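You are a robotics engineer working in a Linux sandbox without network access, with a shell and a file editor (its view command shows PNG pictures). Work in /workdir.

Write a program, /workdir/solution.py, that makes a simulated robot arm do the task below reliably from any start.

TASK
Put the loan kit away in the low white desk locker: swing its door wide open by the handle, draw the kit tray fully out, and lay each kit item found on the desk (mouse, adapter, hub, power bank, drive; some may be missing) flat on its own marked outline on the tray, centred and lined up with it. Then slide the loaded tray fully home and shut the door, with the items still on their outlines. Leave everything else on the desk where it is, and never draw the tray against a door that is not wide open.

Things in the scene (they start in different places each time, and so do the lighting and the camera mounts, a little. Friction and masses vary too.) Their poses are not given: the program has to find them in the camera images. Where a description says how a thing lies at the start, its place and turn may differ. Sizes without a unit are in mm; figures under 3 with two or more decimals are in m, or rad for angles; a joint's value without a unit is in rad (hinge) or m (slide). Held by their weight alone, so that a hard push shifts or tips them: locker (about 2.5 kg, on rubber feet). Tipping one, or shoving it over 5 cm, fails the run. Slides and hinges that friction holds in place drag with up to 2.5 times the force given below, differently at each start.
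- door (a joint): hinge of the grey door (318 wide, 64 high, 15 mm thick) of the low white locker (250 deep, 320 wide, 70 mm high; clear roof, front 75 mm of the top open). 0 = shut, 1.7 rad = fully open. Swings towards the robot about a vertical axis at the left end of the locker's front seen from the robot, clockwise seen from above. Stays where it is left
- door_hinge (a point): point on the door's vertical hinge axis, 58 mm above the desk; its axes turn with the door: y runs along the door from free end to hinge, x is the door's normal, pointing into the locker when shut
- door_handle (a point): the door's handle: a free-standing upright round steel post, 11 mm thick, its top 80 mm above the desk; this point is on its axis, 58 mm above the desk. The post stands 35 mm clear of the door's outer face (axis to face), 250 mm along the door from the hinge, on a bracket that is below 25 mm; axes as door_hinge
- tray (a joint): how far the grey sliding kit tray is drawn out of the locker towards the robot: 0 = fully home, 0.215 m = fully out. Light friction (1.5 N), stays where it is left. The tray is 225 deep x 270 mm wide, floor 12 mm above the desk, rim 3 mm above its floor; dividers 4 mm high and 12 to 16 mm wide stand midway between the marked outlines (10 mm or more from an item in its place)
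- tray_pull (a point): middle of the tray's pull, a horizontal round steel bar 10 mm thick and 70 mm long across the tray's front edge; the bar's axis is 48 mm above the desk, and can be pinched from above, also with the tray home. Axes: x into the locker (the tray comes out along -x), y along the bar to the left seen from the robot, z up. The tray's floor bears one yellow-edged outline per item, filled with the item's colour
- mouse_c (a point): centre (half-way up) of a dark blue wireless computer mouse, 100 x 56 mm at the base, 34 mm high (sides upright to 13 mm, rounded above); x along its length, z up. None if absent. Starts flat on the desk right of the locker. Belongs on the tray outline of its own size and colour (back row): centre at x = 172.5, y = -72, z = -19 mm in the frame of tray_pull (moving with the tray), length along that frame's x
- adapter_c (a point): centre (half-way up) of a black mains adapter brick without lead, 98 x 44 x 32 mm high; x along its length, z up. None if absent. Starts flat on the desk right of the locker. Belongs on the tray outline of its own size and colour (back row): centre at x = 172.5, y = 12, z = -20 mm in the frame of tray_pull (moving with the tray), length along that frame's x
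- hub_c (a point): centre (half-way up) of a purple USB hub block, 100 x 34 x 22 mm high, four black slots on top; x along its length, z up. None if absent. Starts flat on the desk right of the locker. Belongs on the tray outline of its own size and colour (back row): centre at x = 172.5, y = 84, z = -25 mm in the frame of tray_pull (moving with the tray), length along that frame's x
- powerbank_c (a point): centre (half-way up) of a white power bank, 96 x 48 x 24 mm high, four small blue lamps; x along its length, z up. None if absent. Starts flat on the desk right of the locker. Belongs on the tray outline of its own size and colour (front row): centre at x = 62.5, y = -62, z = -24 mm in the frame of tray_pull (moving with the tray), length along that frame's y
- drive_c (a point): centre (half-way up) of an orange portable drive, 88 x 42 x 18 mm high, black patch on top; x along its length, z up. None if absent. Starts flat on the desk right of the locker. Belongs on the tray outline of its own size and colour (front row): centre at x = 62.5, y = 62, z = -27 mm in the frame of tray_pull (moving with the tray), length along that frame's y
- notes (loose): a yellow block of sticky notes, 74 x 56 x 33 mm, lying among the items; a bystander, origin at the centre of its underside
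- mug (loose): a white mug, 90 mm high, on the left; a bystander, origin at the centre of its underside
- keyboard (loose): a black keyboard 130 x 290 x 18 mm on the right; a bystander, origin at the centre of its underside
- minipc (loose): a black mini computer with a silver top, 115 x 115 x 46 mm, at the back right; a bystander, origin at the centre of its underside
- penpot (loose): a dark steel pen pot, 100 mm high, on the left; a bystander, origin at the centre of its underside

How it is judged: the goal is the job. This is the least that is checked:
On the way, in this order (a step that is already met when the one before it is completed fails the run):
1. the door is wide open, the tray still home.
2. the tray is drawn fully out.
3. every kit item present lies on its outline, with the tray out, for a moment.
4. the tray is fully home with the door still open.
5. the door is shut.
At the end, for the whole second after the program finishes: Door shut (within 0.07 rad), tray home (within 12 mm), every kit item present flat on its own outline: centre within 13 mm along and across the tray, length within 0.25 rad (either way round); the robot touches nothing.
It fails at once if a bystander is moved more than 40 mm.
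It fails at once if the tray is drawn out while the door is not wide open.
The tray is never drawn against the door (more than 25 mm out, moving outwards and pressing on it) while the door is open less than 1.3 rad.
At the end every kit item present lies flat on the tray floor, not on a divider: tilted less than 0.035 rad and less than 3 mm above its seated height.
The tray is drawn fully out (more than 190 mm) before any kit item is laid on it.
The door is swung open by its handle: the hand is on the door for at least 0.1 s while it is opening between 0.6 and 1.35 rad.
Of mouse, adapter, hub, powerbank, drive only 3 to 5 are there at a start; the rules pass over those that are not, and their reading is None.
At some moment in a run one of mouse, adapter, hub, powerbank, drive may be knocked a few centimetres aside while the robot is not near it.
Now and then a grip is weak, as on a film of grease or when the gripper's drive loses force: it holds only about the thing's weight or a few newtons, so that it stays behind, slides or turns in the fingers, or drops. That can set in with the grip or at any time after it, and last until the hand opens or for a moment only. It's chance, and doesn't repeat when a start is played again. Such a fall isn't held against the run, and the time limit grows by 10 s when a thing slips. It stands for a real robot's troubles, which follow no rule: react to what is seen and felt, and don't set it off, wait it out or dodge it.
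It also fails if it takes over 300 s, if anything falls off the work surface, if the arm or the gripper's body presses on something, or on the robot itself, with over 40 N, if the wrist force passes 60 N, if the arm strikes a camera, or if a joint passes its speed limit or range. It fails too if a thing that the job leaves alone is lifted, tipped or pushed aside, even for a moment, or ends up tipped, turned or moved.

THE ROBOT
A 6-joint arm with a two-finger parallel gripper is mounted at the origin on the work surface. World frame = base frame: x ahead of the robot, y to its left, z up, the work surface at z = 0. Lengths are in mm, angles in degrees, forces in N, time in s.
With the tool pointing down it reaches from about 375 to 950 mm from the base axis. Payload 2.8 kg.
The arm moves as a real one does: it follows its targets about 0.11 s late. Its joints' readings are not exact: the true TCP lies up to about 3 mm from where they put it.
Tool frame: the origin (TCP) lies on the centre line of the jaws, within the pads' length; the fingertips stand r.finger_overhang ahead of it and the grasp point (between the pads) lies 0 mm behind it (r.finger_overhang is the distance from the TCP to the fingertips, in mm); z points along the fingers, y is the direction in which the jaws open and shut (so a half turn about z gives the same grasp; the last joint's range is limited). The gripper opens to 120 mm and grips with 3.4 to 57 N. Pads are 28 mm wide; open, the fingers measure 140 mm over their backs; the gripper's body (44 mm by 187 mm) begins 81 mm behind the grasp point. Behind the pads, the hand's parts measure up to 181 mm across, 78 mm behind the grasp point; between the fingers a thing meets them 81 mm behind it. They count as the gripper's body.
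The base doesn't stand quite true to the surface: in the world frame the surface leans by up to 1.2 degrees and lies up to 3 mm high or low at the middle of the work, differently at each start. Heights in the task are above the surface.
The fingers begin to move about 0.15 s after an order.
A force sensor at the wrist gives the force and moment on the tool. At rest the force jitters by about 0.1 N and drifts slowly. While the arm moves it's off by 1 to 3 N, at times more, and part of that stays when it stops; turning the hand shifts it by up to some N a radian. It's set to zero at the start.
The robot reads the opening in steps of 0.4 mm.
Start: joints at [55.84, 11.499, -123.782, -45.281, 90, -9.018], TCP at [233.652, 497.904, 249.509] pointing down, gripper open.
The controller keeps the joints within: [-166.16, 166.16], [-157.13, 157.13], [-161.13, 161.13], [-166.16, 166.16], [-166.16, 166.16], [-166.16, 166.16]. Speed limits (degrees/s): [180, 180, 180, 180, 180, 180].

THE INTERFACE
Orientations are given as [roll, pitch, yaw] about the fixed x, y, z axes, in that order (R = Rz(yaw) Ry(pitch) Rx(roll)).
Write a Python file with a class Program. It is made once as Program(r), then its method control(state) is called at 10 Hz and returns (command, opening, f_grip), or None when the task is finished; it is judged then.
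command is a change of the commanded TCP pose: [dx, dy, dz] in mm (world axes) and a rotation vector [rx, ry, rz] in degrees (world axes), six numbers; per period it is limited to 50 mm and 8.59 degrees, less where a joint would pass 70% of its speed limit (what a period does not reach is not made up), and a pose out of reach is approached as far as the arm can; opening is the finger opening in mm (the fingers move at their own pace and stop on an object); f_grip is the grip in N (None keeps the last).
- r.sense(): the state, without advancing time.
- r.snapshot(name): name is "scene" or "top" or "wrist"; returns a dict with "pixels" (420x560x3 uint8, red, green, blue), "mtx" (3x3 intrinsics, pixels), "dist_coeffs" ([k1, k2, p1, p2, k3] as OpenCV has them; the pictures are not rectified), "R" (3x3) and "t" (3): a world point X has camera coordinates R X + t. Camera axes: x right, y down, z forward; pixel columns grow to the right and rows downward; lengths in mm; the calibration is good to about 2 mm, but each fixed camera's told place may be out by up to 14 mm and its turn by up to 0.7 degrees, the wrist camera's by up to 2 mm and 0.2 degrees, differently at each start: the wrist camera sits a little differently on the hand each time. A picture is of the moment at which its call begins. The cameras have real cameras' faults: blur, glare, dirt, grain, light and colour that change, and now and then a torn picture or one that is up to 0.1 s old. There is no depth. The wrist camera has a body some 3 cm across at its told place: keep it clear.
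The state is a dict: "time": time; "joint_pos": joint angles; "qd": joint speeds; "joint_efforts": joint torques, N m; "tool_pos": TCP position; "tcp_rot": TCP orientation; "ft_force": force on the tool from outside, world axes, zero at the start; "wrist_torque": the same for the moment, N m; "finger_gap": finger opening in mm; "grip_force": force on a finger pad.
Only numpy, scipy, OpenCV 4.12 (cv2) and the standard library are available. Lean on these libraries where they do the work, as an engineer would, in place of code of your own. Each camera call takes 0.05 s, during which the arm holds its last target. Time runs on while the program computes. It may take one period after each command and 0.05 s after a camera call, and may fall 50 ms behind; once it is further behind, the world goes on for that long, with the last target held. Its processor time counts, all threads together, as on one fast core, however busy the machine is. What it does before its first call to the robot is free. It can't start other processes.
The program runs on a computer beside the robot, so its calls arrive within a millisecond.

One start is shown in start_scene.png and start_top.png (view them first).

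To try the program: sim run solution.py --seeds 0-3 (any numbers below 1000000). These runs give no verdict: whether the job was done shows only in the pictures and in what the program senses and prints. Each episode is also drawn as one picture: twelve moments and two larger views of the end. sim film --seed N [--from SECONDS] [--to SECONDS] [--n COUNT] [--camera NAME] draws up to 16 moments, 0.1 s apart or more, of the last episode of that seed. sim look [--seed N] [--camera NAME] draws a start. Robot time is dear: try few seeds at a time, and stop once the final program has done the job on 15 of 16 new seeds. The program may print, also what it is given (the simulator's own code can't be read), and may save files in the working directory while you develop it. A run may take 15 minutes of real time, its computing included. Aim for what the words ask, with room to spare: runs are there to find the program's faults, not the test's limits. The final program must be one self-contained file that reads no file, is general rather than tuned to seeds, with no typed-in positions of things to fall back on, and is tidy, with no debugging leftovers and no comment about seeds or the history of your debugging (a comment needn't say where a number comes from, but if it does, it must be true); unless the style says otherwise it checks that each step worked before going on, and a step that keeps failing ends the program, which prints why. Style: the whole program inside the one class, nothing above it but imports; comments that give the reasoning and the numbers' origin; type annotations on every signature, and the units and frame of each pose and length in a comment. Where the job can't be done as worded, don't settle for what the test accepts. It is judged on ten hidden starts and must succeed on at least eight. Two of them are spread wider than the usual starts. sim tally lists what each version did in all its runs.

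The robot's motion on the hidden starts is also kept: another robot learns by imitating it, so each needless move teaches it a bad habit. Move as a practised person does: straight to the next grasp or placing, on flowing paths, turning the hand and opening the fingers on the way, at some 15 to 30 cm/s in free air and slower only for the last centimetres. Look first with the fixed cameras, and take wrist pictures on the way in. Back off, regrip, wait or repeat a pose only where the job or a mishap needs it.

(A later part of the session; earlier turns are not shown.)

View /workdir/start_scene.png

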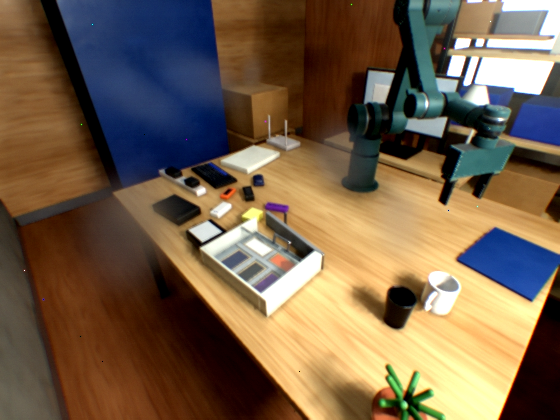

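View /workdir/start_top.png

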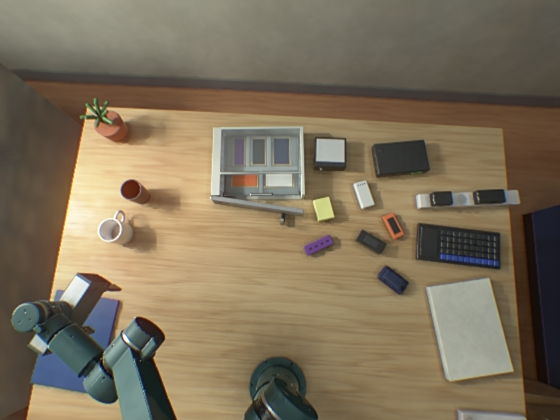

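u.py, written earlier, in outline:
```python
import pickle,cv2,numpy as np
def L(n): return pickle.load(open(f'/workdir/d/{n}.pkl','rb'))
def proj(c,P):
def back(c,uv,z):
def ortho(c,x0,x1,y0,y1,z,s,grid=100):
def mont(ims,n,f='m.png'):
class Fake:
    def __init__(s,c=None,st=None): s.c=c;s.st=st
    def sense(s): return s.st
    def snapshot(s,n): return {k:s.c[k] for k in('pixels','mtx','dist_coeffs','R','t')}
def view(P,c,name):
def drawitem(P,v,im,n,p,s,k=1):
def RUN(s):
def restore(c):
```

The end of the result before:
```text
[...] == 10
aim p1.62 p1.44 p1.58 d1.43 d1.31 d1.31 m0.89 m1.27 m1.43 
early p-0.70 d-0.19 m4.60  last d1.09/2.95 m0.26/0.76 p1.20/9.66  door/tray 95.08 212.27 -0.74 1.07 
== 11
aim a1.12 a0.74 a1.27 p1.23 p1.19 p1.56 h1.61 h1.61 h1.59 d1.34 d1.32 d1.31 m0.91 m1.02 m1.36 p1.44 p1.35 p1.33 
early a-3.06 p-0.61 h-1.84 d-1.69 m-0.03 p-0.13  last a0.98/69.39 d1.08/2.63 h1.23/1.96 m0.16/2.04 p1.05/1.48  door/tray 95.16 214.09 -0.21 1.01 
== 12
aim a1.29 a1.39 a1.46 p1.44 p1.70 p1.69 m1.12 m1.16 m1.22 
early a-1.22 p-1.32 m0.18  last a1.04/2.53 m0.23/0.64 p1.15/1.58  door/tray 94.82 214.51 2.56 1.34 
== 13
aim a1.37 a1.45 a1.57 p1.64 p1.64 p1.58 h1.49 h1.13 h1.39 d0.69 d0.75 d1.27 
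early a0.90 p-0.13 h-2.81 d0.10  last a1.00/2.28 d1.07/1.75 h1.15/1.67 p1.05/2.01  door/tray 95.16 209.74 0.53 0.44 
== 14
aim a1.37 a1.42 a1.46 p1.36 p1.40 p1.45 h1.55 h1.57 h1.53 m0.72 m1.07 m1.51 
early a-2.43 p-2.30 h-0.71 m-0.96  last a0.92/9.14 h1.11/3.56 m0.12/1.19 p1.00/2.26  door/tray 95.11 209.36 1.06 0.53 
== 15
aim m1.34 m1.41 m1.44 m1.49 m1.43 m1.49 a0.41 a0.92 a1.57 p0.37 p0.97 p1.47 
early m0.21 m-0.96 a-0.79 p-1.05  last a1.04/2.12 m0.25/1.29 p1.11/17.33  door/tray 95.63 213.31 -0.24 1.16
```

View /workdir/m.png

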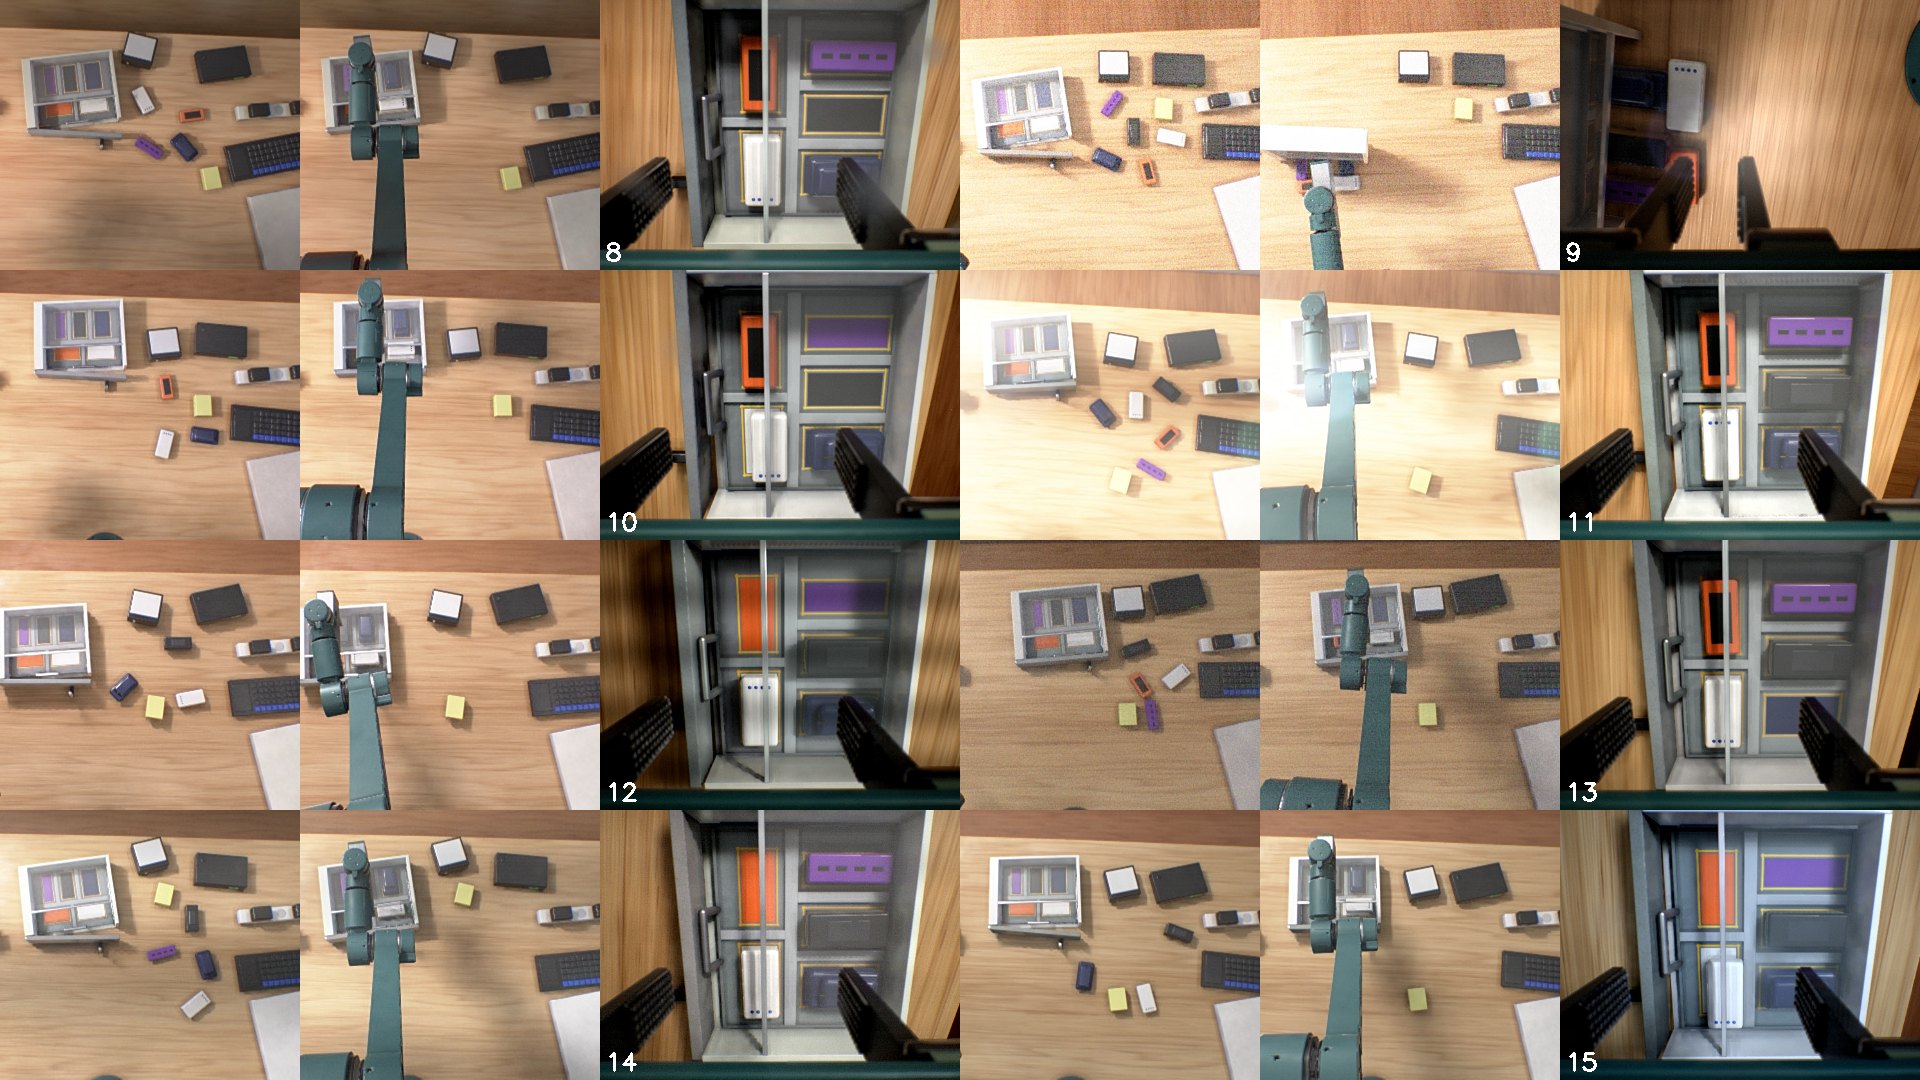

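```bash
cd /workdir; grep -E 'check|last|place' d/r15.txt d/r10.txt | cut -c1-120; sed -n '9,20p' d/r9.txt| cut -c1-120; awk '$1>50 && $1<84' d/r9.txt | cut -c1-120; python3 -c "
from u import *
ims=[]
for s,idx in((9,[-1]),):pass
import re
k=int(re.search(r'#(\d+) last',open('d/r9.txt').read())[1])
show(9,[k,66,68]);a=cv2.imread('m.png')
def g(s):
  t=open(f'd/r{s}.txt').read();c=[int(x) for x in re.findall(r'#(\d+) check \S+ powerb',t)];show(s,[c[0],c[-1],-3]);return cv2.imread('m.png')
cv2.imwrite('m.png',np.vstack([a,g(10),g(15)]))
for st,p,o in RUN(9)['L']:
    if 80<st['time']<81.6 or 10.9<st['time']<12: print(round(st['time'],2),st['tool_pos'],p,st['ft_force'])
"; sim film --seed 9 --from 77 --to 84 --n 12
```

View /workdir/m.png

View /workdir/pics/part_2_9.png

```text
d/r15.txt:7.4 #6 place mouse done 0.21 [-0.8 -0.2  3.9] [ 0.5 -0.3  1.7] 55.78
d/r15.txt:23.7 #14 place mouse done -0.96 [-1.1 -0.8  2.6] [0.4 0.1 1.5] 55.78
d/r15.txt:24.8 #16 check 9.50 mouse 1.40 [-1.   6.1  1.2]
d/r15.txt:31.2 #21 place adapter done -0.79 [-1.5  0.   2.7] [0.6 0.1 1.7] 44.04
d/r15.txt:32.2 #23 check 13.50 adapter 1.27 [-0.8  2.1  1.2]
d/r15.txt:32.3 #23 check 9.50 mouse 0.90 [ 0.2  2.5 -1.8]
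d/r15.txt:37.9 #28 place powerbank done -1.05 [-1.1 -0.3  2.2] [0.3 0.1 1.5] 47.71
d/r15.txt:39.0 #30 check 9.50 powerbank 0.78 [ 0.   0.  -1.8]
d/r15.txt:39.2 #31 check 9.50 mouse 0.82 [-1.4  1.6  1.2]
d/r15.txt:39.5 #32 check 13.50 adapter 1.24 [-1.1  5.1  4.2]
d/r15.txt:39.6 #32 check 13.50 adapter 1.39 [-0.9  6.6  1.2]
d/r15.txt:39.7 #32 check 9.50 mouse 1.14 [-1.4  1.6  1.2]
d/r15.txt:51.1 #36 last adapter 1.04 1.03 2.12
d/r15.txt:51.1 #36 last mouse 0.25 0.25 1.29
d/r15.txt:51.1 #36 last powerbank 1.11 0.92 17.33
d/r10.txt:17.7 #11 place powerbank done -0.70 [-0.6  0.   3.3] [ 0.7 -0.2  1.8] 48.08
d/r10.txt:18.9 #13 check 9.50 powerbank 1.41 [ 0.7 -2.6  0.3]
d/r10.txt:24.1 #18 place drive done -0.19 [-0.8 -0.5  1.8] [ 0.1 -0.   1.3] 41.84
d/r10.txt:25.2 #20 check 9.50 drive 1.40 [-2.4  1.2  0.3]
d/r10.txt:30.9 #25 place mouse done 4.60 [-2.   0.3  9. ] [ 1.7 -0.3  3.1] 55.78
d/r10.txt:32.0 #27 check 9.50 mouse 1.21 [6.7 1.8 0.3]
d/r10.txt:32.5 #29 check 9.50 powerbank 1.00 [ -3.7 -11.7   0.3]
d/r10.txt:32.8 #30 check 9.50 powerbank 1.11 [-3.3 -7.7  0.3]
d/r10.txt:33.1 #31 check 9.50 drive 1.18 [-1.3  1.6  0.3]
d/r10.txt:33.2 #31 check 9.50 drive 1.49 [-1.3  1.6  0.3]
d/r10.txt:44.3 #35 last drive 1.09 1.11 2.95
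d/r10.txt:44.3 #35 last mouse 0.26 0.28 0.76
d/r10.txt:44.3 #35 last powerbank 1.20 1.12 9.66
6.6 #5 items powerbank[ 528.6 -347.3   75. ] notes[ 635.1 -330.8  171. ] hub[ 663.6 -145.8  141. ] adapter[ 553.6 -214.3
8.4 #6 track [-0.1 -2.5  1.1] [-0.3  0.5  0.2] 96
9.5 #6 bar [-1.7  0.1  1.1] [0.1 0.2 0.3]
11.5 #6 guide [ 0.   1.7 -0.   0. ] 2.69 4.83 9.54
11.5 #6 drawn 208.00 [0.9 7.  4. ]
12.8 #7 track [-0.4  1.5  2.2] [-0.   0.1  0.2] 101
13.8 #7 bar [-1.5  0.1  0.1] [0.6 0.3 0.2]
14.3 #7 guide [0.  0.1 0.5 0. ] 1.65 2.68 9.54
14.3 #7 drawn 214.86 [1.6 4.8 0.5]
14.5 #8 refresh adapter 1.04 [ 553.6 -214.3   -3. ] [ 553.6 -214.3   -3. ]
16.3 #9 aim adapter 1.44 [ 560.1 -219.8   -3. ] 1.00 False
16.5 #10 aim adapter 1.49 [ 560.1 -219.8   -3. ] 1.00 False
50.3 #43 check 13.50 adapter 0.76 [-4.2 -1.5  1.4]
50.6 #44 check 9.50 powerbank 1.20 [-0.2 -1.5  1.4]
50.8 #45 check 9.50 drive 0.88 [  3.3  21.2 -37.6]
51.1 #46 check 9.50 hub 0.91 [-1.7 -1.3  1.4]
51.2 #46 check 9.50 hub 0.96 [-1.7 -1.3  1.4]
51.3 #46 check 9.50 hub 0.93 [-0.1 -1.  -1.6]
51.7 #47 aim drive 1.48 [342.5 215.9  99. ] 1.00 True
51.9 #48 aim drive 1.44 [344.  214.4  96. ] 1.00 True
52.2 #49 aim drive 1.43 [344.  214.4  96. ] 1.00 True
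53.1 #49 pick drive done -0.00 10 [-0.8  0.6  0.5]
53.4 #49 closed 42.20 24.70 [ 0.1 -0.4 -1.1] [1.  0.1 0.7]
53.9 #51 track [1.  1.5 1.5] [-0.1  0.   0.6] 46
54.8 #51 forces -1.13 (-0.97 0.04 0.11 1.45)
54.8 #51 place drive done 0.81 [-1.6 -0.   1.5] [0.1 0.6 1.3] 41.84
55.8 #53 check 9.50 drive 1.21 [-0.2 -1.5 -1.6]
56.1 #54 check 9.50 hub 0.80 [-1.6 -0.3  1.4]
56.3 #55 check 9.50 powerbank 1.03 [-0.2 -1.5  1.4]
56.6 #56 check 13.50 adapter 0.70 [-1.7  2.7 -1.6]
56.8 #57 check 9.50 mouse 0.66 [-1.6 -0.8 -1.6]
56.8 #58 track [-1.1  1.4  2.6] [0.  0.  0.2] 37
57.0 #58 check 9.50 mouse 1.11 [0.  0.  1.4]
57.1 #58 check 13.50 adapter 1.21 [-4.4  4.6  1.4]
57.2 #58 check 13.50 adapter 1.15 [-9.1  3.7  1.4]
57.9 #58 bar [-1.7  0.2  1.9] [ 1.3 -0.3  0.7]
59.9 #58 guide [ 0.  -1.4 -1.6  0. ] 2.12 8.36 9.54
59.9 #58 drawn -0.48 [-5.9 -5.8 -8.6]
61.7 #59 door (95.05 95.05)
61.8 #60 door (95.05 95.05 95.55)
63.0 #60 post [-0.4 -0.6  0.5] [1.2 1.3 0.9]
65.9 #60 guide [ 0.  -1.7  1.9  0. ] 0.84 2.89 10.64
65.9 #60 door now 0.73 [ -1.7  -4.  -11.8]
67.9 #61 last adapter 1.23 0.89 69.63
67.9 #61 last drive 1.05 1.07 2.40
67.9 #61 last hub 1.05 1.07 3.77
67.9 #61 last mouse 0.08 0.08 1.18
67.9 #61 last powerbank 1.07 1.10 2.68
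68.8 #62 door (0.73 -0.02)
69.1 #63 door (0.73 -0.02 -0.02)
70.2 #63 post [-14.2  -1.2  14.1] [-1.3 -0.3 -0. ]
73.1 #63 guide [0.3 0.5 0.2 0. ] 0.13 2.45 10.64
73.1 #63 door now 94.98 [ 6.8 -2.  -2.5]
73.3 #63 items powerbank[605.3 100.9  97.6] notes[ 635.1 -330.8  171. ] hub[696.  259.2   7.6] adapter[689.2 255.7   6. 
75.3 #64 track [-0.6 -2.9  1.2] [0.  0.1 0.3] 40
76.4 #64 bar [-0.9  0.3  0.2] [0.1 0.2 0.3]
78.4 #64 guide [ 0.   3.5 -0.5  0. ] 3.21 7.57 9.54
78.4 #64 drawn 208.28 [0.5 7.  1. ]
78.6 #65 refresh adapter 0.56 [462.7 300.7   0. ] [482.7 228.2   6. ]
80.0 #66 aim adapter 0.86 [479.7 307.7   6. ] 0.94 True
80.2 #67 aim adapter 0.80 [458.2 305.2   6. ] 0.72 True
80.4 #68 aim adapter 0.55 [455.2 302.7   9. ] 0.74 True
81.1 #68 pick adapter touched 0.00 10 [-0.   7.4  6.1]
82.2 #69 again adapter 0.29 [393.7 399.2  -3. ]
83.6 #70 again adapter 0.75 [569.7 519.2  87. ]
10.96 [346.37 130.08  50.6 ] [327.07 126.09  48.48 -82.42] [1.44 5.32 4.29]
11.06 [338.6  129.15  49.95] [323.42 125.83  48.49 -82.42] [-0.39  6.3   1.9 ]
11.16 [334.23 128.62  49.94] [321.4  125.72  48.6  -82.42] [0.72 5.59 3.5 ]
11.26 [330.7  128.15  49.79] [321.4  126.03  48.71 -82.42] [1.2  7.54 3.57]
11.36 [329.45 128.02  50.49] [321.4  126.3   48.84 -82.42] [0.24 7.03 3.84]
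11.46 [329.04 127.99  50.55] [321.4  126.3   48.84 -82.42] [0.88 6.95 3.98]
11.56 [328.94 127.99  50.49] [321.4  126.3   48.84 -82.42] [0.71 6.66 3.54]
11.66 [327.89 124.91  49.69] [321.4  126.3   51.8  -82.42] [-2.66 -0.68 -0.7 ]
11.76 [325.01 124.9   48.94] [321.4  126.3   60.5  -82.42] [-1.06  0.14 -1.09]
11.86 [322.81 125.18  51.69] [321.4  126.3   74.99 -82.42] [-1.9  -0.25  0.06]
11.96 [322.59 125.33  60.34] [321.4  126.3   95.31 -82.42] [-0.12 -0.56  1.08]
80.04 [440.71 200.49 155.22] [468.25 234.33 124.85  -0.22] [ 1.68 -1.16  0.63]
80.19 [455.15 212.53 142.92] [463.81 254.06 100.89   5.11] [-1.64 -2.7   2.59]
80.34 [463.34 232.51 122.11] [461.58 270.07  78.82   6.  ] [-0.51 -1.29  0.11]
80.44 [460.97 249.48 101.95] [459.4  284.07  78.35   6.  ] [-3.16  2.42 -1.  ]
80.59 [454.73 266.11  76.75] [458.53 296.67  78.17   6.  ] [-0.46 -2.03 -0.57]
80.69 [456.83 273.81  76.68] [458.18 301.71  78.09   6.  ] [  0.35 -15.62  -5.58]
80.79 [458.22 294.35  80.77] [458.31 303.9   61.59   6.  ] [-1.64  1.9   3.39]
80.89 [459.09 300.74  78.53] [458.25 304.7   48.82   6.  ] [-1.58  0.36  3.74]
80.99 [462.28 307.25  70.74] [462.28 307.25  71.74   6.  ] [-10.19  -4.98  41.58]
81.09 [459.43 309.12  58.58] [462.28 307.25  74.59   6.  ] [-0.01  7.41  6.09]
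81.19 [457.99 305.55  63.85] [462.28 307.25  83.01   6.  ] [0.57 0.41 2.47]
81.29 [460.6  306.22  72.42] [462.27 307.25  97.05   6.  ] [ 0.37 -0.73 -0.9 ]
81.39 [460.77 306.44  81.34] [462.21 307.22 111.68   6.  ] [ 0.85 -0.55 -0.39]
81.49 [461.48 307.2   95.52] [462.08 307.15 123.17   6.  ] [ 0.13 -0.11 -0.03]
81.59 [461.78 307.34 110.13] [461.87 307.05 132.19   6.  ] [ 0.8   0.05 -0.25]
picture: /workdir/pics/part_2_9.png
```

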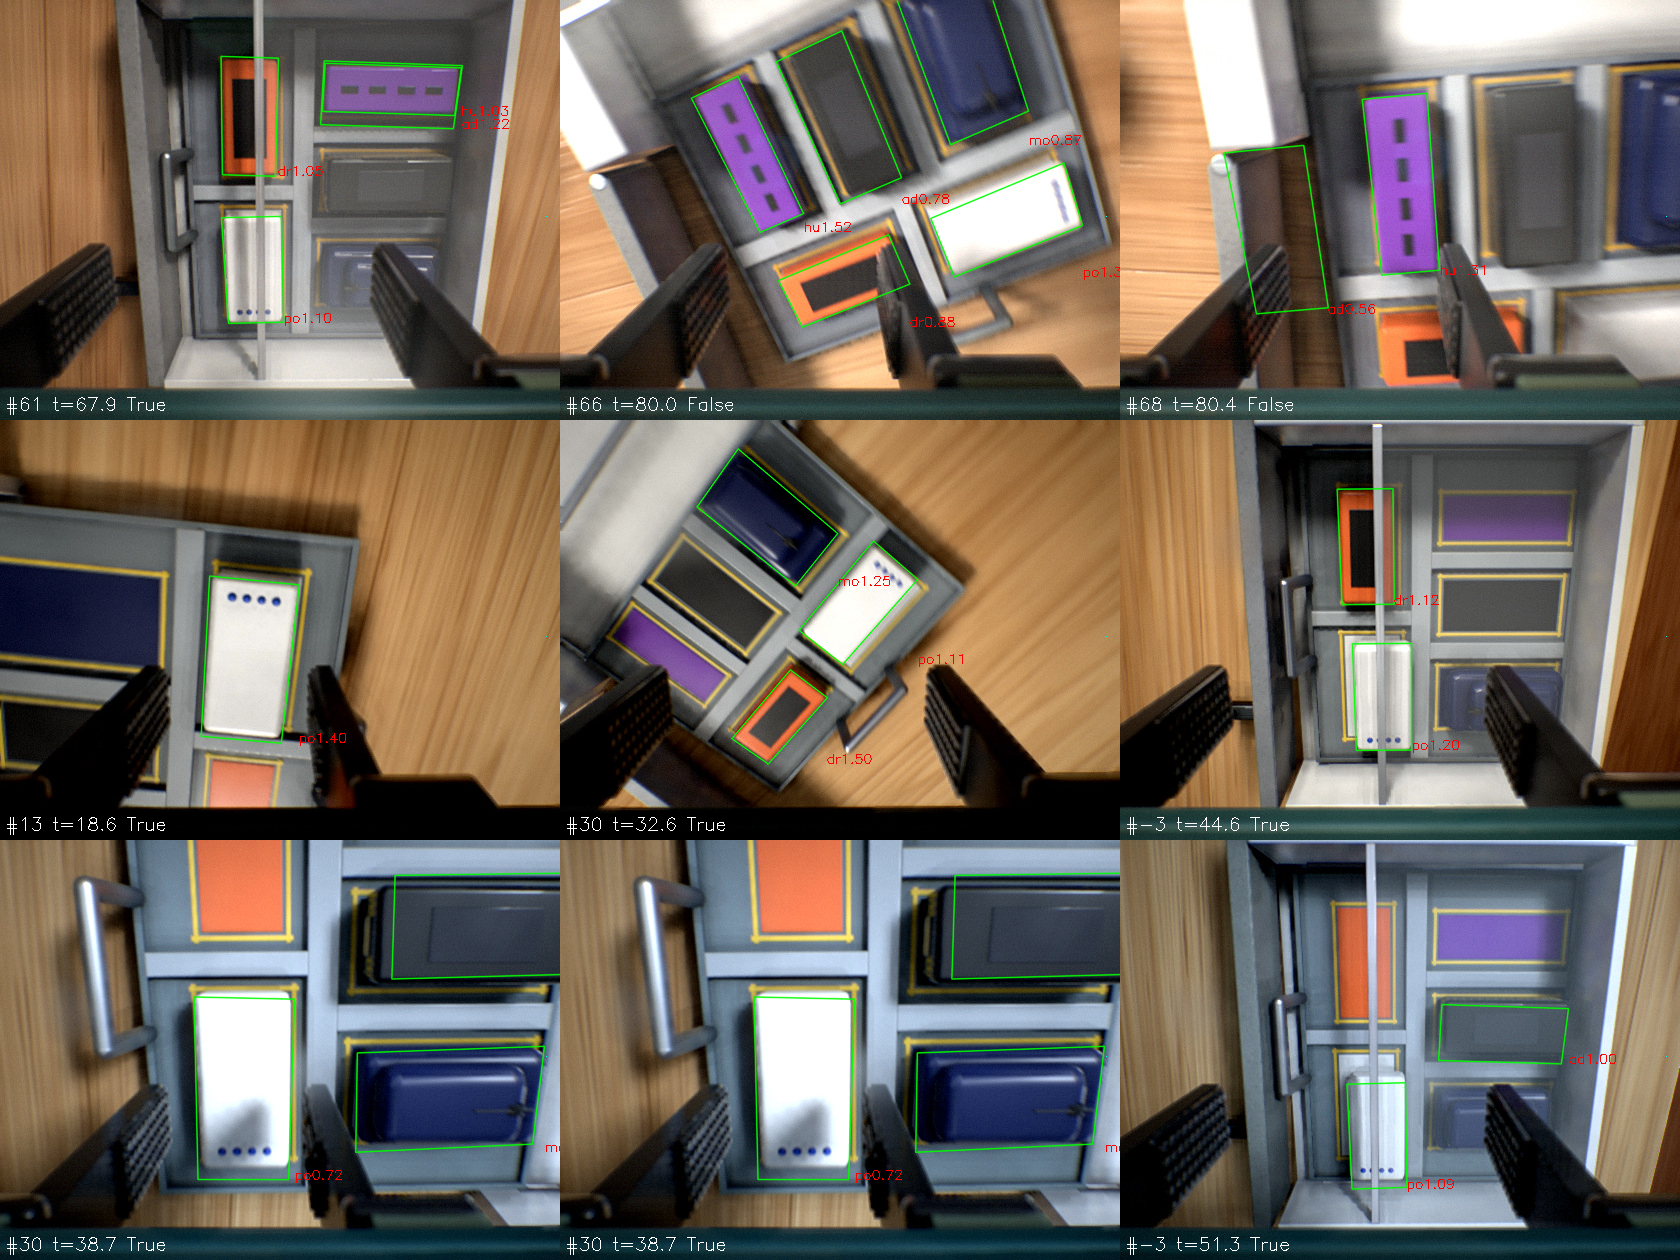

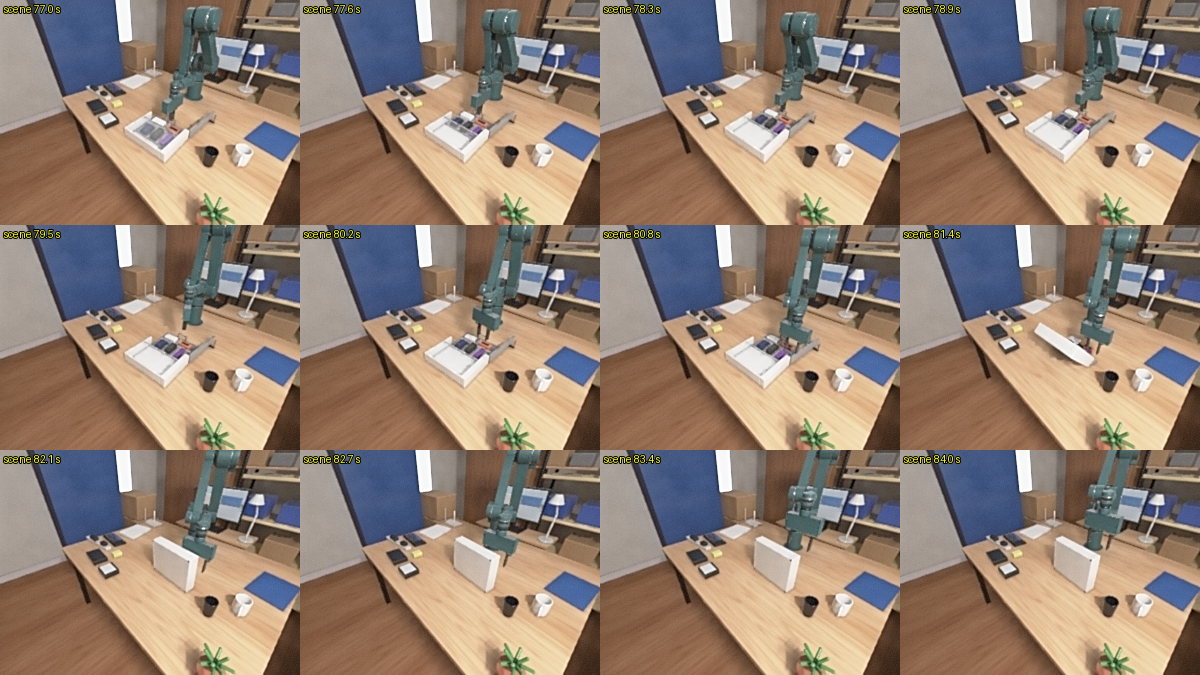

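```bash
cd /workdir; sim film --seed 15 --from 39 --to 50 --n 12 --camera top; sim film --seed 15 --from 39 --to 45.6 --n 12 --camera wrist; sim film --seed 10 --from 19 --to 32.2 --n 12 --camera top;  sim film --seed 15 --from 43 --to 50 --n 4 --camera scene; python3 -c "
import cv2;print(cv2.imread('pics/part_3_15.png').shape,cv2.imread('pics/part_6_15.png').shape)"; grep -E 'check.*powerb|place' d/r11.txt | cut -c1-80
```

View /workdir/pics/part_4_15.png

```text
picture: /workdir/pics/part_3_15.png
picture: /workdir/pics/part_4_15.png
picture: /workdir/pics/part_5_10.png
picture: /workdir/pics/part_6_15.png
(675, 1200, 3) (900, 1200, 3)
19.6 #11 place adapter done -3.06 [-2.8  0.3  6.5] [1.4 0.2 2.4] 44.04
26.0 #18 place powerbank done -0.61 [-1.4  0.8  3.8] [ 0.8 -0.   1.9] 48.08
27.0 #20 check 13.50 powerbank 1.34 [ 0.6 -2.6 -0.7]
33.5 #25 place hub done -1.84 [-0.9  0.3  3. ] [0.5 0.1 1.7] 33.76
41.3 #32 place drive done -1.69 [-1.   0.6  3.8] [0.8 0.2 1.8] 41.84
47.4 #39 place mouse done -0.03 [-1.4 -0.4  1.7] [0.4 0.  1.5] 55.78
49.0 #43 check 9.50 powerbank 1.04 [ -1.4 -14.    2.3]
52.5 #49 place powerbank done -0.13 [-0.9  0.6  1.3] [-0.1 -0.1  1.4] 48.08
53.5 #51 check 9.50 powerbank 0.96 [6.3 1.5 2.3]
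```

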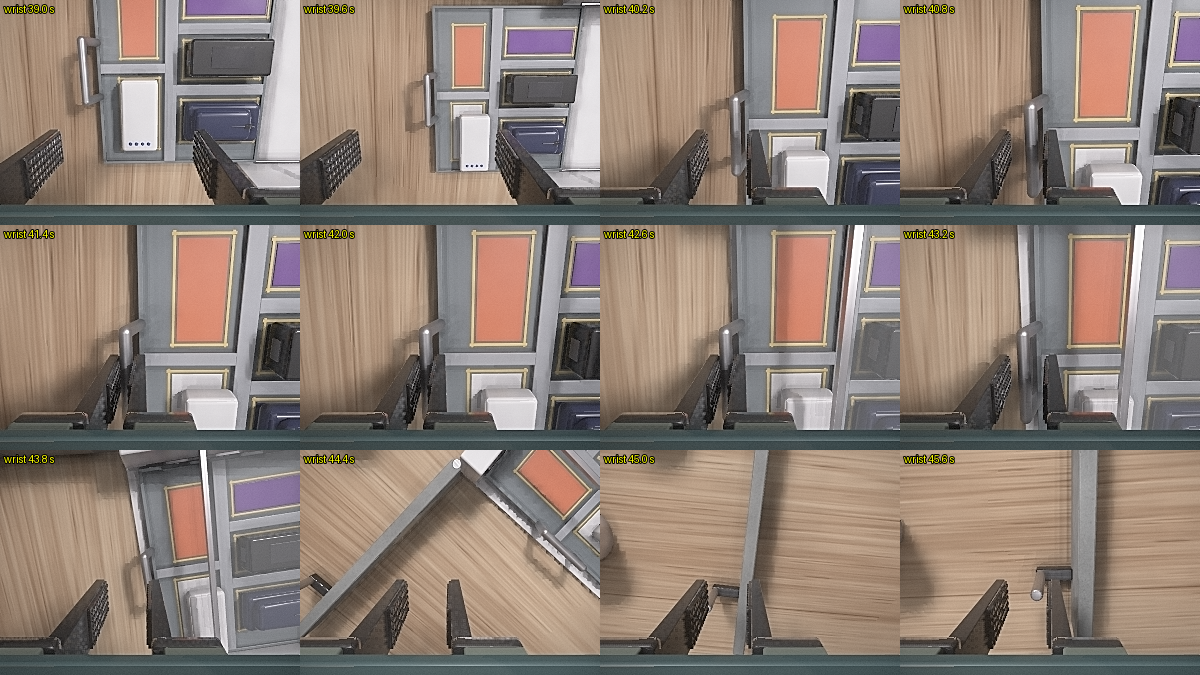

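```bash
cd /workdir; cat > t7.py <<'E'
from u import *
ims=[]
for s in (1,4,5,6,7,9,11,12,13,14,15,20):
  V=RUN(s)['V'];o=[]
  for i,c in enumerate(V[:67]):
    if c['cam']!='wrist' or 'adapter' not in c['placed']:continue
    P,v=restore(c);p=P._slot('adapter')
    if c['st']['grip_force']>5 or P._shown(v,'adapter',p)<.8 or not P._register(v):continue
    g=P._turn(P._grid(np.zeros(3),100,.7)[35:-35],p[2])+[p[0],p[1],P._support(p)+32]
    im=np.log(cv2.GaussianBlur(P._sample(v['pixels'],P._project(v,g)).astype('f4').mean(2),(0,0),1)+10);im=np.uint8(np.clip((im-np.median(im[45:85,50:150]))*200+128,0,255));cv2.putText(im,f'{s}#{i}',(0,12),0,.45,255);o.append(im)
  ims+=[o[int(k)] for k in np.linspace(0,len(o)-1,8)]
mont(ims,8)
E
python3 t7.py
```

View /workdir/m.png

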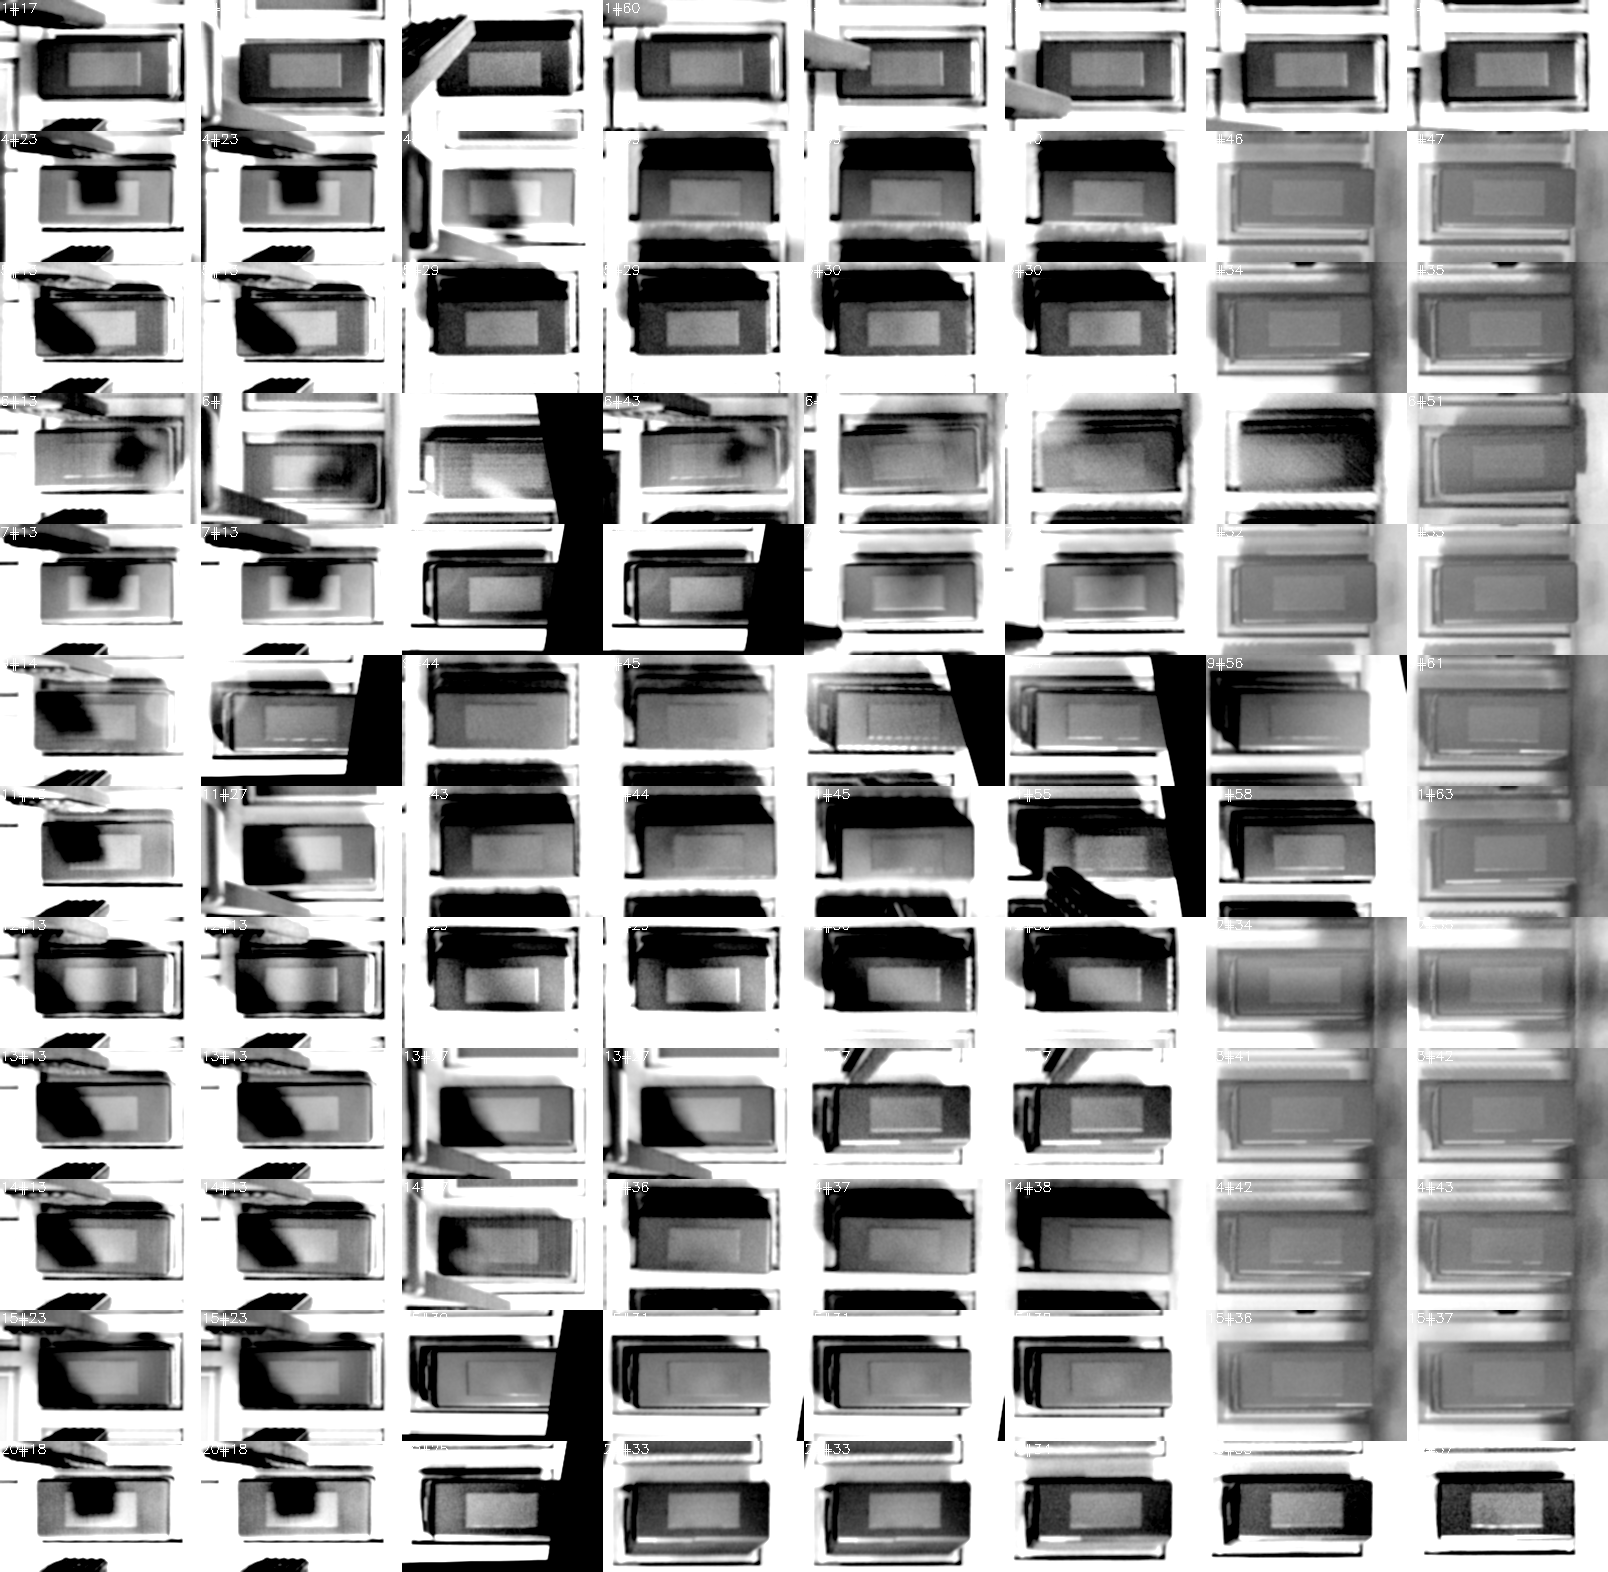

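```bash
cd /workdir; python3 -c "
from u import *
for s,a,b in((9,10.8,12.1),(9,13.8,14.6),(3,11.3,12.4),(13,11.5,12.4),(14,11.3,12.2)):
  print(s)
  for st,p,o in RUN(s)['L']:
    if a<st['time']<b: print(round(st['time'],1),p[:3].round(),(st['tool_pos']-p[:3]).round(1),st['tcp_rot'].round(1),st['joint_pos'][:5].round(1),st['joint_efforts'].round(1),st['ft_force'].round(1),st['wrist_torque'].round(1))
"
```

```text
9
10.9 [333. 127.  48.] [22.7  4.5  2.3] [-179.3    0.5  -82.3] [   6.8   46.3 -155.6 -112.7   90.5] [-11.6  -7.5 -10.4  -6.1  -0.6  -0.7] [1.7 4.  4.5] [ 0.9 -0.3  0.1]
11.0 [327. 126.  48.] [19.3  4.   2.1] [-179.2    0.5  -82.3] [   6.8   47.6 -157.  -115.3   90.5] [-11.6  -7.8 -11.3  -5.9  -0.6  -0.7] [1.4 5.3 4.3] [ 1.  -0.3  0.1]
11.1 [323. 126.  48.] [15.2  3.3  1.5] [-179.6    0.5  -82.3] [   6.8   48.4 -157.9 -116.8   90.5] [ -6.2 -23.6 -10.6  -4.8  -1.2  -0.4] [-0.4  6.3  1.9] [ 1.  -0.3  0.1]
11.2 [321. 126.  49.] [12.8  2.9  1.3] [179.9   0.5 -82.4] [   6.8   48.1 -158.4 -116.3   90.5] [  4.4 -54.4 -11.7   1.3  -2.3   0.7] [0.7 5.6 3.5] [ 1.2 -0.5  0.1]
11.3 [321. 126.  49.] [9.3 2.1 1.1] [178.9   0.5 -82.5] [   6.8   47.  -158.4 -114.3   90.5] [  8.4 -40.  -11.6   0.3  -2.7   0.9] [1.2 7.5 3.6] [ 1.5 -0.4  0.1]
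11.4 [321. 126.  49.] [8.  1.7 1.7] [178.5   0.3 -82.5] [   6.9   46.2 -158.5 -113.1   90.3] [  7.3 -35.3 -11.7   0.1  -2.6   0.9] [0.2 7.  3.8] [ 1.5 -0.4  0.1]
11.5 [321. 126.  49.] [7.6 1.7 1.7] [178.3   0.3 -82.5] [   6.9   46.  -158.5 -112.7   90.3] [  7.8 -39.6 -11.8   0.3  -2.6   0.9] [0.9 7.  4. ] [ 1.4 -0.4  0.1]
11.6 [321. 126.  49.] [7.5 1.7 1.6] [178.3   0.2 -82.5] [   7.    46.  -158.5 -112.7   90.2] [  7.9 -40.1 -12.    0.3  -2.5   0.9] [0.7 6.7 3.5] [ 1.4 -0.4  0.1]
11.7 [321. 126.  52.] [ 6.5 -1.4 -2.1] [178.   -0.4 -82.6] [   6.9   46.  -158.5 -112.6   89.6] [  9.2 -41.1 -11.2  -1.   -0.5   0.8] [-2.7 -0.7 -0.7] [0.1 0.  0. ]
11.8 [321. 126.  60.] [  3.6  -1.4 -11.6] [177.5  -0.4 -82.6] [   7.    45.7 -158.7 -111.9   89.6] [ 11.4 -57.2 -10.2  -0.6  -0.9   0.8] [-1.1  0.1 -1.1] [ 0. -0.  0.]
11.9 [321. 126.  75.] [  1.4  -1.1 -23.3] [176.9  -0.5 -82.6] [   7.1   44.  -158.8 -109.7   89.5] [ 10.5 -69.2  -9.4  -0.2  -0.9   0.8] [-1.9 -0.2  0.1] [-0. -0.  0.]
12.0 [321. 126.  95.] [  1.2  -1.  -35. ] [176.4  -0.6 -82.5] [   7.2   40.1 -158.8 -105.2   89.4] [ 10.8 -69.   -8.2   0.1  -1.    0.8] [-0.1 -0.6  1.1] [-0.  -0.1  0. ]
12.1 [322. 126. 118.] [  1.2  -0.9 -43. ] [176.   -0.7 -82.5] [   7.3   34.1 -158.8  -98.9   89.3] [ 10.6 -66.2  -6.7   0.2  -0.9   0.8] [-1.  -1.2 -0.9] [ 0.  -0.1  0. ]
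9
13.8 [327. 126.  49.] [2.7 0.5 0.2] [179.6   0.1 -82.4] [   6.8   48.7 -158.9 -117.2   90.1] [-10.2  -9.4 -10.6  -7.    0.9  -0.7] [-1.5  0.1  0.1] [0.  0.1 0.1]
13.9 [323. 126.  49.] [6.4 1.  0.3] [179.6   0.1 -82.4] [   6.8   48.7 -158.9 -117.2   90.1] [ -7.3 -51.  -11.5  -0.    0.5  -0.5] [-0.4  0.3 -0.6] [ 0.1 -0.2  0.1]
14.0 [321. 125.  49.] [ 6.5  1.1 -0.6] [179.    0.1 -82.4] [   6.8   48.1 -158.9 -115.9   90.1] [  1.5 -50.4 -11.5   0.8  -0.9   0.5] [0.6 0.9 3.6] [ 0.1 -0.6  0.1]
14.1 [321. 125.  49.] [ 4.   0.7 -0.3] [178.1   0.1 -82.4] [   6.8   46.7 -158.9 -113.7   90.1] [  7.7 -38.3 -11.1   0.4  -1.4   0.8] [1.3 3.1 4.3] [ 0.5 -0.6  0.1]
14.2 [321. 126.  49.] [ 2.   0.3 -0.2] [177.5   0.  -82.6] [   6.9   45.8 -158.9 -112.2   90. ] [  9.3 -36.9 -11.4  -0.1  -1.9   0.9] [0.6 4.3 2.4] [ 0.9 -0.5  0.1]
14.3 [321. 126.  49.] [ 1.1  0.2 -0.1] [177.2  -0.1 -82.5] [   7.    45.5 -158.9 -111.6   89.9] [  8.2 -39.3 -11.3  -0.1  -1.9   0.9] [1.6 4.8 0.5] [ 0.9 -0.7  0.1]
14.4 [321. 126.  49.] [ 1.1  0.2 -0.1] [177.2  -0.2 -82.5] [   7.    45.4 -158.9 -111.5   89.8] [  8.8 -41.3 -11.2   0.   -1.9   0.9] [2.5 4.2 0.2] [ 0.9 -0.8  0.1]
14.5 [321. 126.  53.] [-0.2 -1.7 -4. ] [176.9  -0.5 -82.6] [   7.    45.5 -159.  -111.4   89.4] [ 10.2 -42.8 -10.4  -1.1  -0.6   0.8] [-1.1  0.2 -0.5] [0. 0. 0.]
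3
11.4 [314.  92.  43.] [18.5  4.8  0.2] [178.6   0.9 -81.3] [   1.4   50.  -159.2 -117.7   90.8] [  8.9 -47.  -12.1   0.6  -3.1   0.9] [0.2 8.9 4.5] [ 1.8 -0.2 -0. ]
11.5 [311.  92.  42.] [16.8  3.4  1.4] [176.8   0.6 -81.4] [   1.5   47.4 -159.2 -113.4   90.2] [  7.8 -37.  -12.6   0.6  -2.8   0.9] [-0.   7.6  2.2] [ 1.6 -0.4 -0. ]
11.6 [309.  92.  42.] [13.3  2.7  1.3] [175.3   0.3 -81.5] [   1.7   45.6 -159.3 -110.2   89.8] [  7.4 -37.7 -11.8  -0.   -2.8   0.9] [0.5 7.4 2. ] [ 1.6 -0.4 -0. ]
11.7 [309.  92.  42.] [9.6 2.1 1.2] [174.3   0.1 -81.5] [   1.8   44.5 -159.3 -108.2   89.5] [  7.5 -38.2 -11.7  -0.1  -2.7   0.9] [0.8 6.5 1.8] [ 1.5 -0.3 -0. ]
11.8 [309.  92.  42.] [7.5 1.7 1.1] [173.8   0.  -81.5] [   1.9   44.  -159.4 -107.2   89.3] [  7.6 -37.4 -11.5  -0.3  -2.6   0.9] [0.1 5.9 1.2] [ 1.4 -0.3 -0.1]
11.9 [309.  92.  42.] [7.1 1.6 1.1] [173.7  -0.  -81.5] [   1.9   43.9 -159.4 -107.    89.3] [  8.1 -40.7 -11.4   0.1  -2.5   0.9] [1.2 5.9 2.7] [ 1.4 -0.4 -0.1]
12.0 [309.  92.  42.] [7.  1.6 1. ] [173.6  -0.  -81.5] [   1.9   43.9 -159.4 -106.9   89.2] [  8.1 -41.2 -11.3   0.2  -2.5   0.9] [1.1 5.8 2.9] [ 1.3 -0.3 -0. ]
12.1 [309.  92.  46.] [ 6.  -1.4 -2.7] [173.3  -0.6 -81.5] [   1.8   43.9 -159.4 -106.8   88.6] [ 10.  -43.2 -11.7  -0.7  -0.5   0.8] [-0.6 -0.4 -0.3] [ 0.1 -0.1 -0. ]
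12.3 [309.  92.  55.] [  1.5  -0.7 -12.5] [172.7  -0.7 -81.4] [   2.1   43.5 -159.6 -105.9   88.5] [ 10.7 -55.5 -10.8  -0.5  -1.    0.8] [-0.8 -0.5 -0.6] [ 0.  -0.1 -0. ]
13
11.5 [423.  11.  50.] [30.2  4.3  1. ] [-179.5    0.8  -83.4] [  -9.5   41.  -143.9  -95.2   90.9] [-13.1  -9.9  -4.9  -8.4  -0.3  -0.8] [ 4.   5.2 -7. ] [ 1.  -0.4  0. ]
11.6 [414.  10.  49.] [24.3  3.2  1.9] [-179.6    0.7  -83.4] [ -10.1   41.3 -146.2  -97.7   90.8] [-11.4 -11.6  -4.   -8.8  -0.3  -0.7] [  2.7   3.4 -10.6] [ 0.6 -0.4  0.1]
11.7 [407.   9.  48.] [20.3  2.8  2.4] [-179.5    0.7  -83.4] [ -10.5   41.8 -148.  -100.1   90.8] [-12.  -11.4  -5.1  -8.3  -0.3  -0.7] [ 3.1  5.1 -7. ] [ 0.8 -0.4  0. ]
11.8 [401.   8.  48.] [17.6  2.3  2.5] [-179.3    0.7  -83.4] [ -10.9   42.4 -149.3 -102.3   90.9] [-12.3 -11.4  -6.3  -7.6  -0.3  -0.7] [ 3.5  5.9 -3.8] [ 1.  -0.4  0. ]
11.9 [398.   8.  48.] [14.8  1.9  2.5] [-179.2    0.7  -83.4] [ -11.2   43.  -150.4 -104.    90.9] [-12.5 -10.8  -7.1  -7.1  -0.2  -0.7] [ 4.5  5.8 -0.9] [ 1.1 -0.4  0. ]
12.0 [396.   8.  48.] [11.7  1.4  2.5] [-179.1    0.6  -83.4] [ -11.4   43.4 -151.2 -105.3   90.9] [-12.4 -10.8  -7.3  -6.8  -0.2  -0.7] [ 3.2  5.2 -0.8] [ 1.1 -0.3  0. ]
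12.1 [396.   8.  48.] [8.2 0.9 2.5] [-179.1    0.6  -83.4] [ -11.5   43.7 -151.8 -106.2   90.9] [-12.2 -10.6  -7.5  -6.7  -0.2  -0.7] [3.4 5.7 0.3] [ 1.  -0.3  0.1]
12.2 [396.   9.  48.] [6.2 0.5 2.6] [-179.1    0.6  -83.4] [ -11.6   43.9 -152.1 -106.6   90.9] [-11.9 -11.1  -7.4  -6.6  -0.3  -0.7] [2.9 5.7 0.8] [ 1.  -0.3  0. ]
12.3 [396.   9.  48.] [6.  0.5 2.6] [-179.1    0.6  -83.4] [ -11.6   43.9 -152.1 -106.7   90.9] [-11.  -10.1  -8.4  -6.7  -0.2  -0.6] [ 3.5  5.3 -0.1] [ 0.9 -0.4  0.1]
14
11.3 [371.  85.  44.] [11.8  2.7  2.3] [-178.2    0.1  -79.3] [   0.    47.3 -153.7 -112.8   90.4] [-11.5 -10.9 -10.   -6.6   0.   -0.7] [2.2 5.7 1.4] [ 1.  -0.3  0.1]
11.4 [371.  85.  44.] [8.3 1.9 2.3] [-178.2    0.1  -79.3] [  -0.1   47.8 -154.3 -113.8   90.4] [-11.3 -11.3 -10.3  -6.5   0.   -0.7] [2.1 6.  1.1] [ 1.  -0.3  0.1]
11.5 [371.  86.  44.] [6.4 1.5 2.2] [-178.2    0.1  -79.4] [  -0.1   48.  -154.6 -114.4   90.4] [-11.1 -12.1 -10.1  -6.3   0.   -0.7] [1.3 5.1 1.1] [ 0.9 -0.3  0.1]
11.6 [371.  86.  44.] [6.1 1.5 2.3] [-178.2    0.1  -79.4] [  -0.1   48.1 -154.6 -114.5   90.4] [-10.  -10.4 -11.1  -6.5   0.   -0.6] [2.3 5.1 0.6] [ 0.9 -0.3  0.1]
11.7 [371.  86.  44.] [6.1 1.5 2.3] [-178.2    0.   -79.4] [  -0.1   48.1 -154.6 -114.5   90.4] [ -9.7 -10.4 -11.2  -6.6   0.   -0.5] [2.1 4.9 0.2] [ 0.9 -0.3  0.1]
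11.8 [371.  86.  48.] [ 5.6  0.3 -1. ] [-178.3   -0.1  -79.4] [  -0.2   48.1 -154.7 -114.5   90.2] [ -9.9  -8.5 -10.9  -6.5  -0.   -0.5] [ 0.7  1.8 -0. ] [0.1 0.  0. ]
12.0 [371.  86.  57.] [  3.2   0.3 -10.9] [-178.6   -0.1  -79.4] [  -0.1   48.1 -154.9 -114.5   90.1] [ -9.7 -47.3 -10.8  -2.4  -0.1  -0.4] [0.5 0.8 0.2] [0. 0. 0.]
12.1 [371.  85.  73.] [ -0.1   0.7 -25.5] [-179.    -0.1  -79.4] [  -0.1   47.4 -155.2 -113.5   90.1] [ -9.5 -68.5 -10.8  -1.   -0.3  -0.3] [-0.8 -0.1 -1. ] [-0.  0.  0.]
12.2 [376.  79.  93.] [ -5.3   7.1 -36.9] [-179.2   -0.   -79.4] [  -0.2   44.6 -155.6 -111.    90.1] [ -9.2 -70.4 -10.2  -0.3  -0.3  -0.7] [-0.2  0.9 -0.8] [-0.  0.  0.]
```

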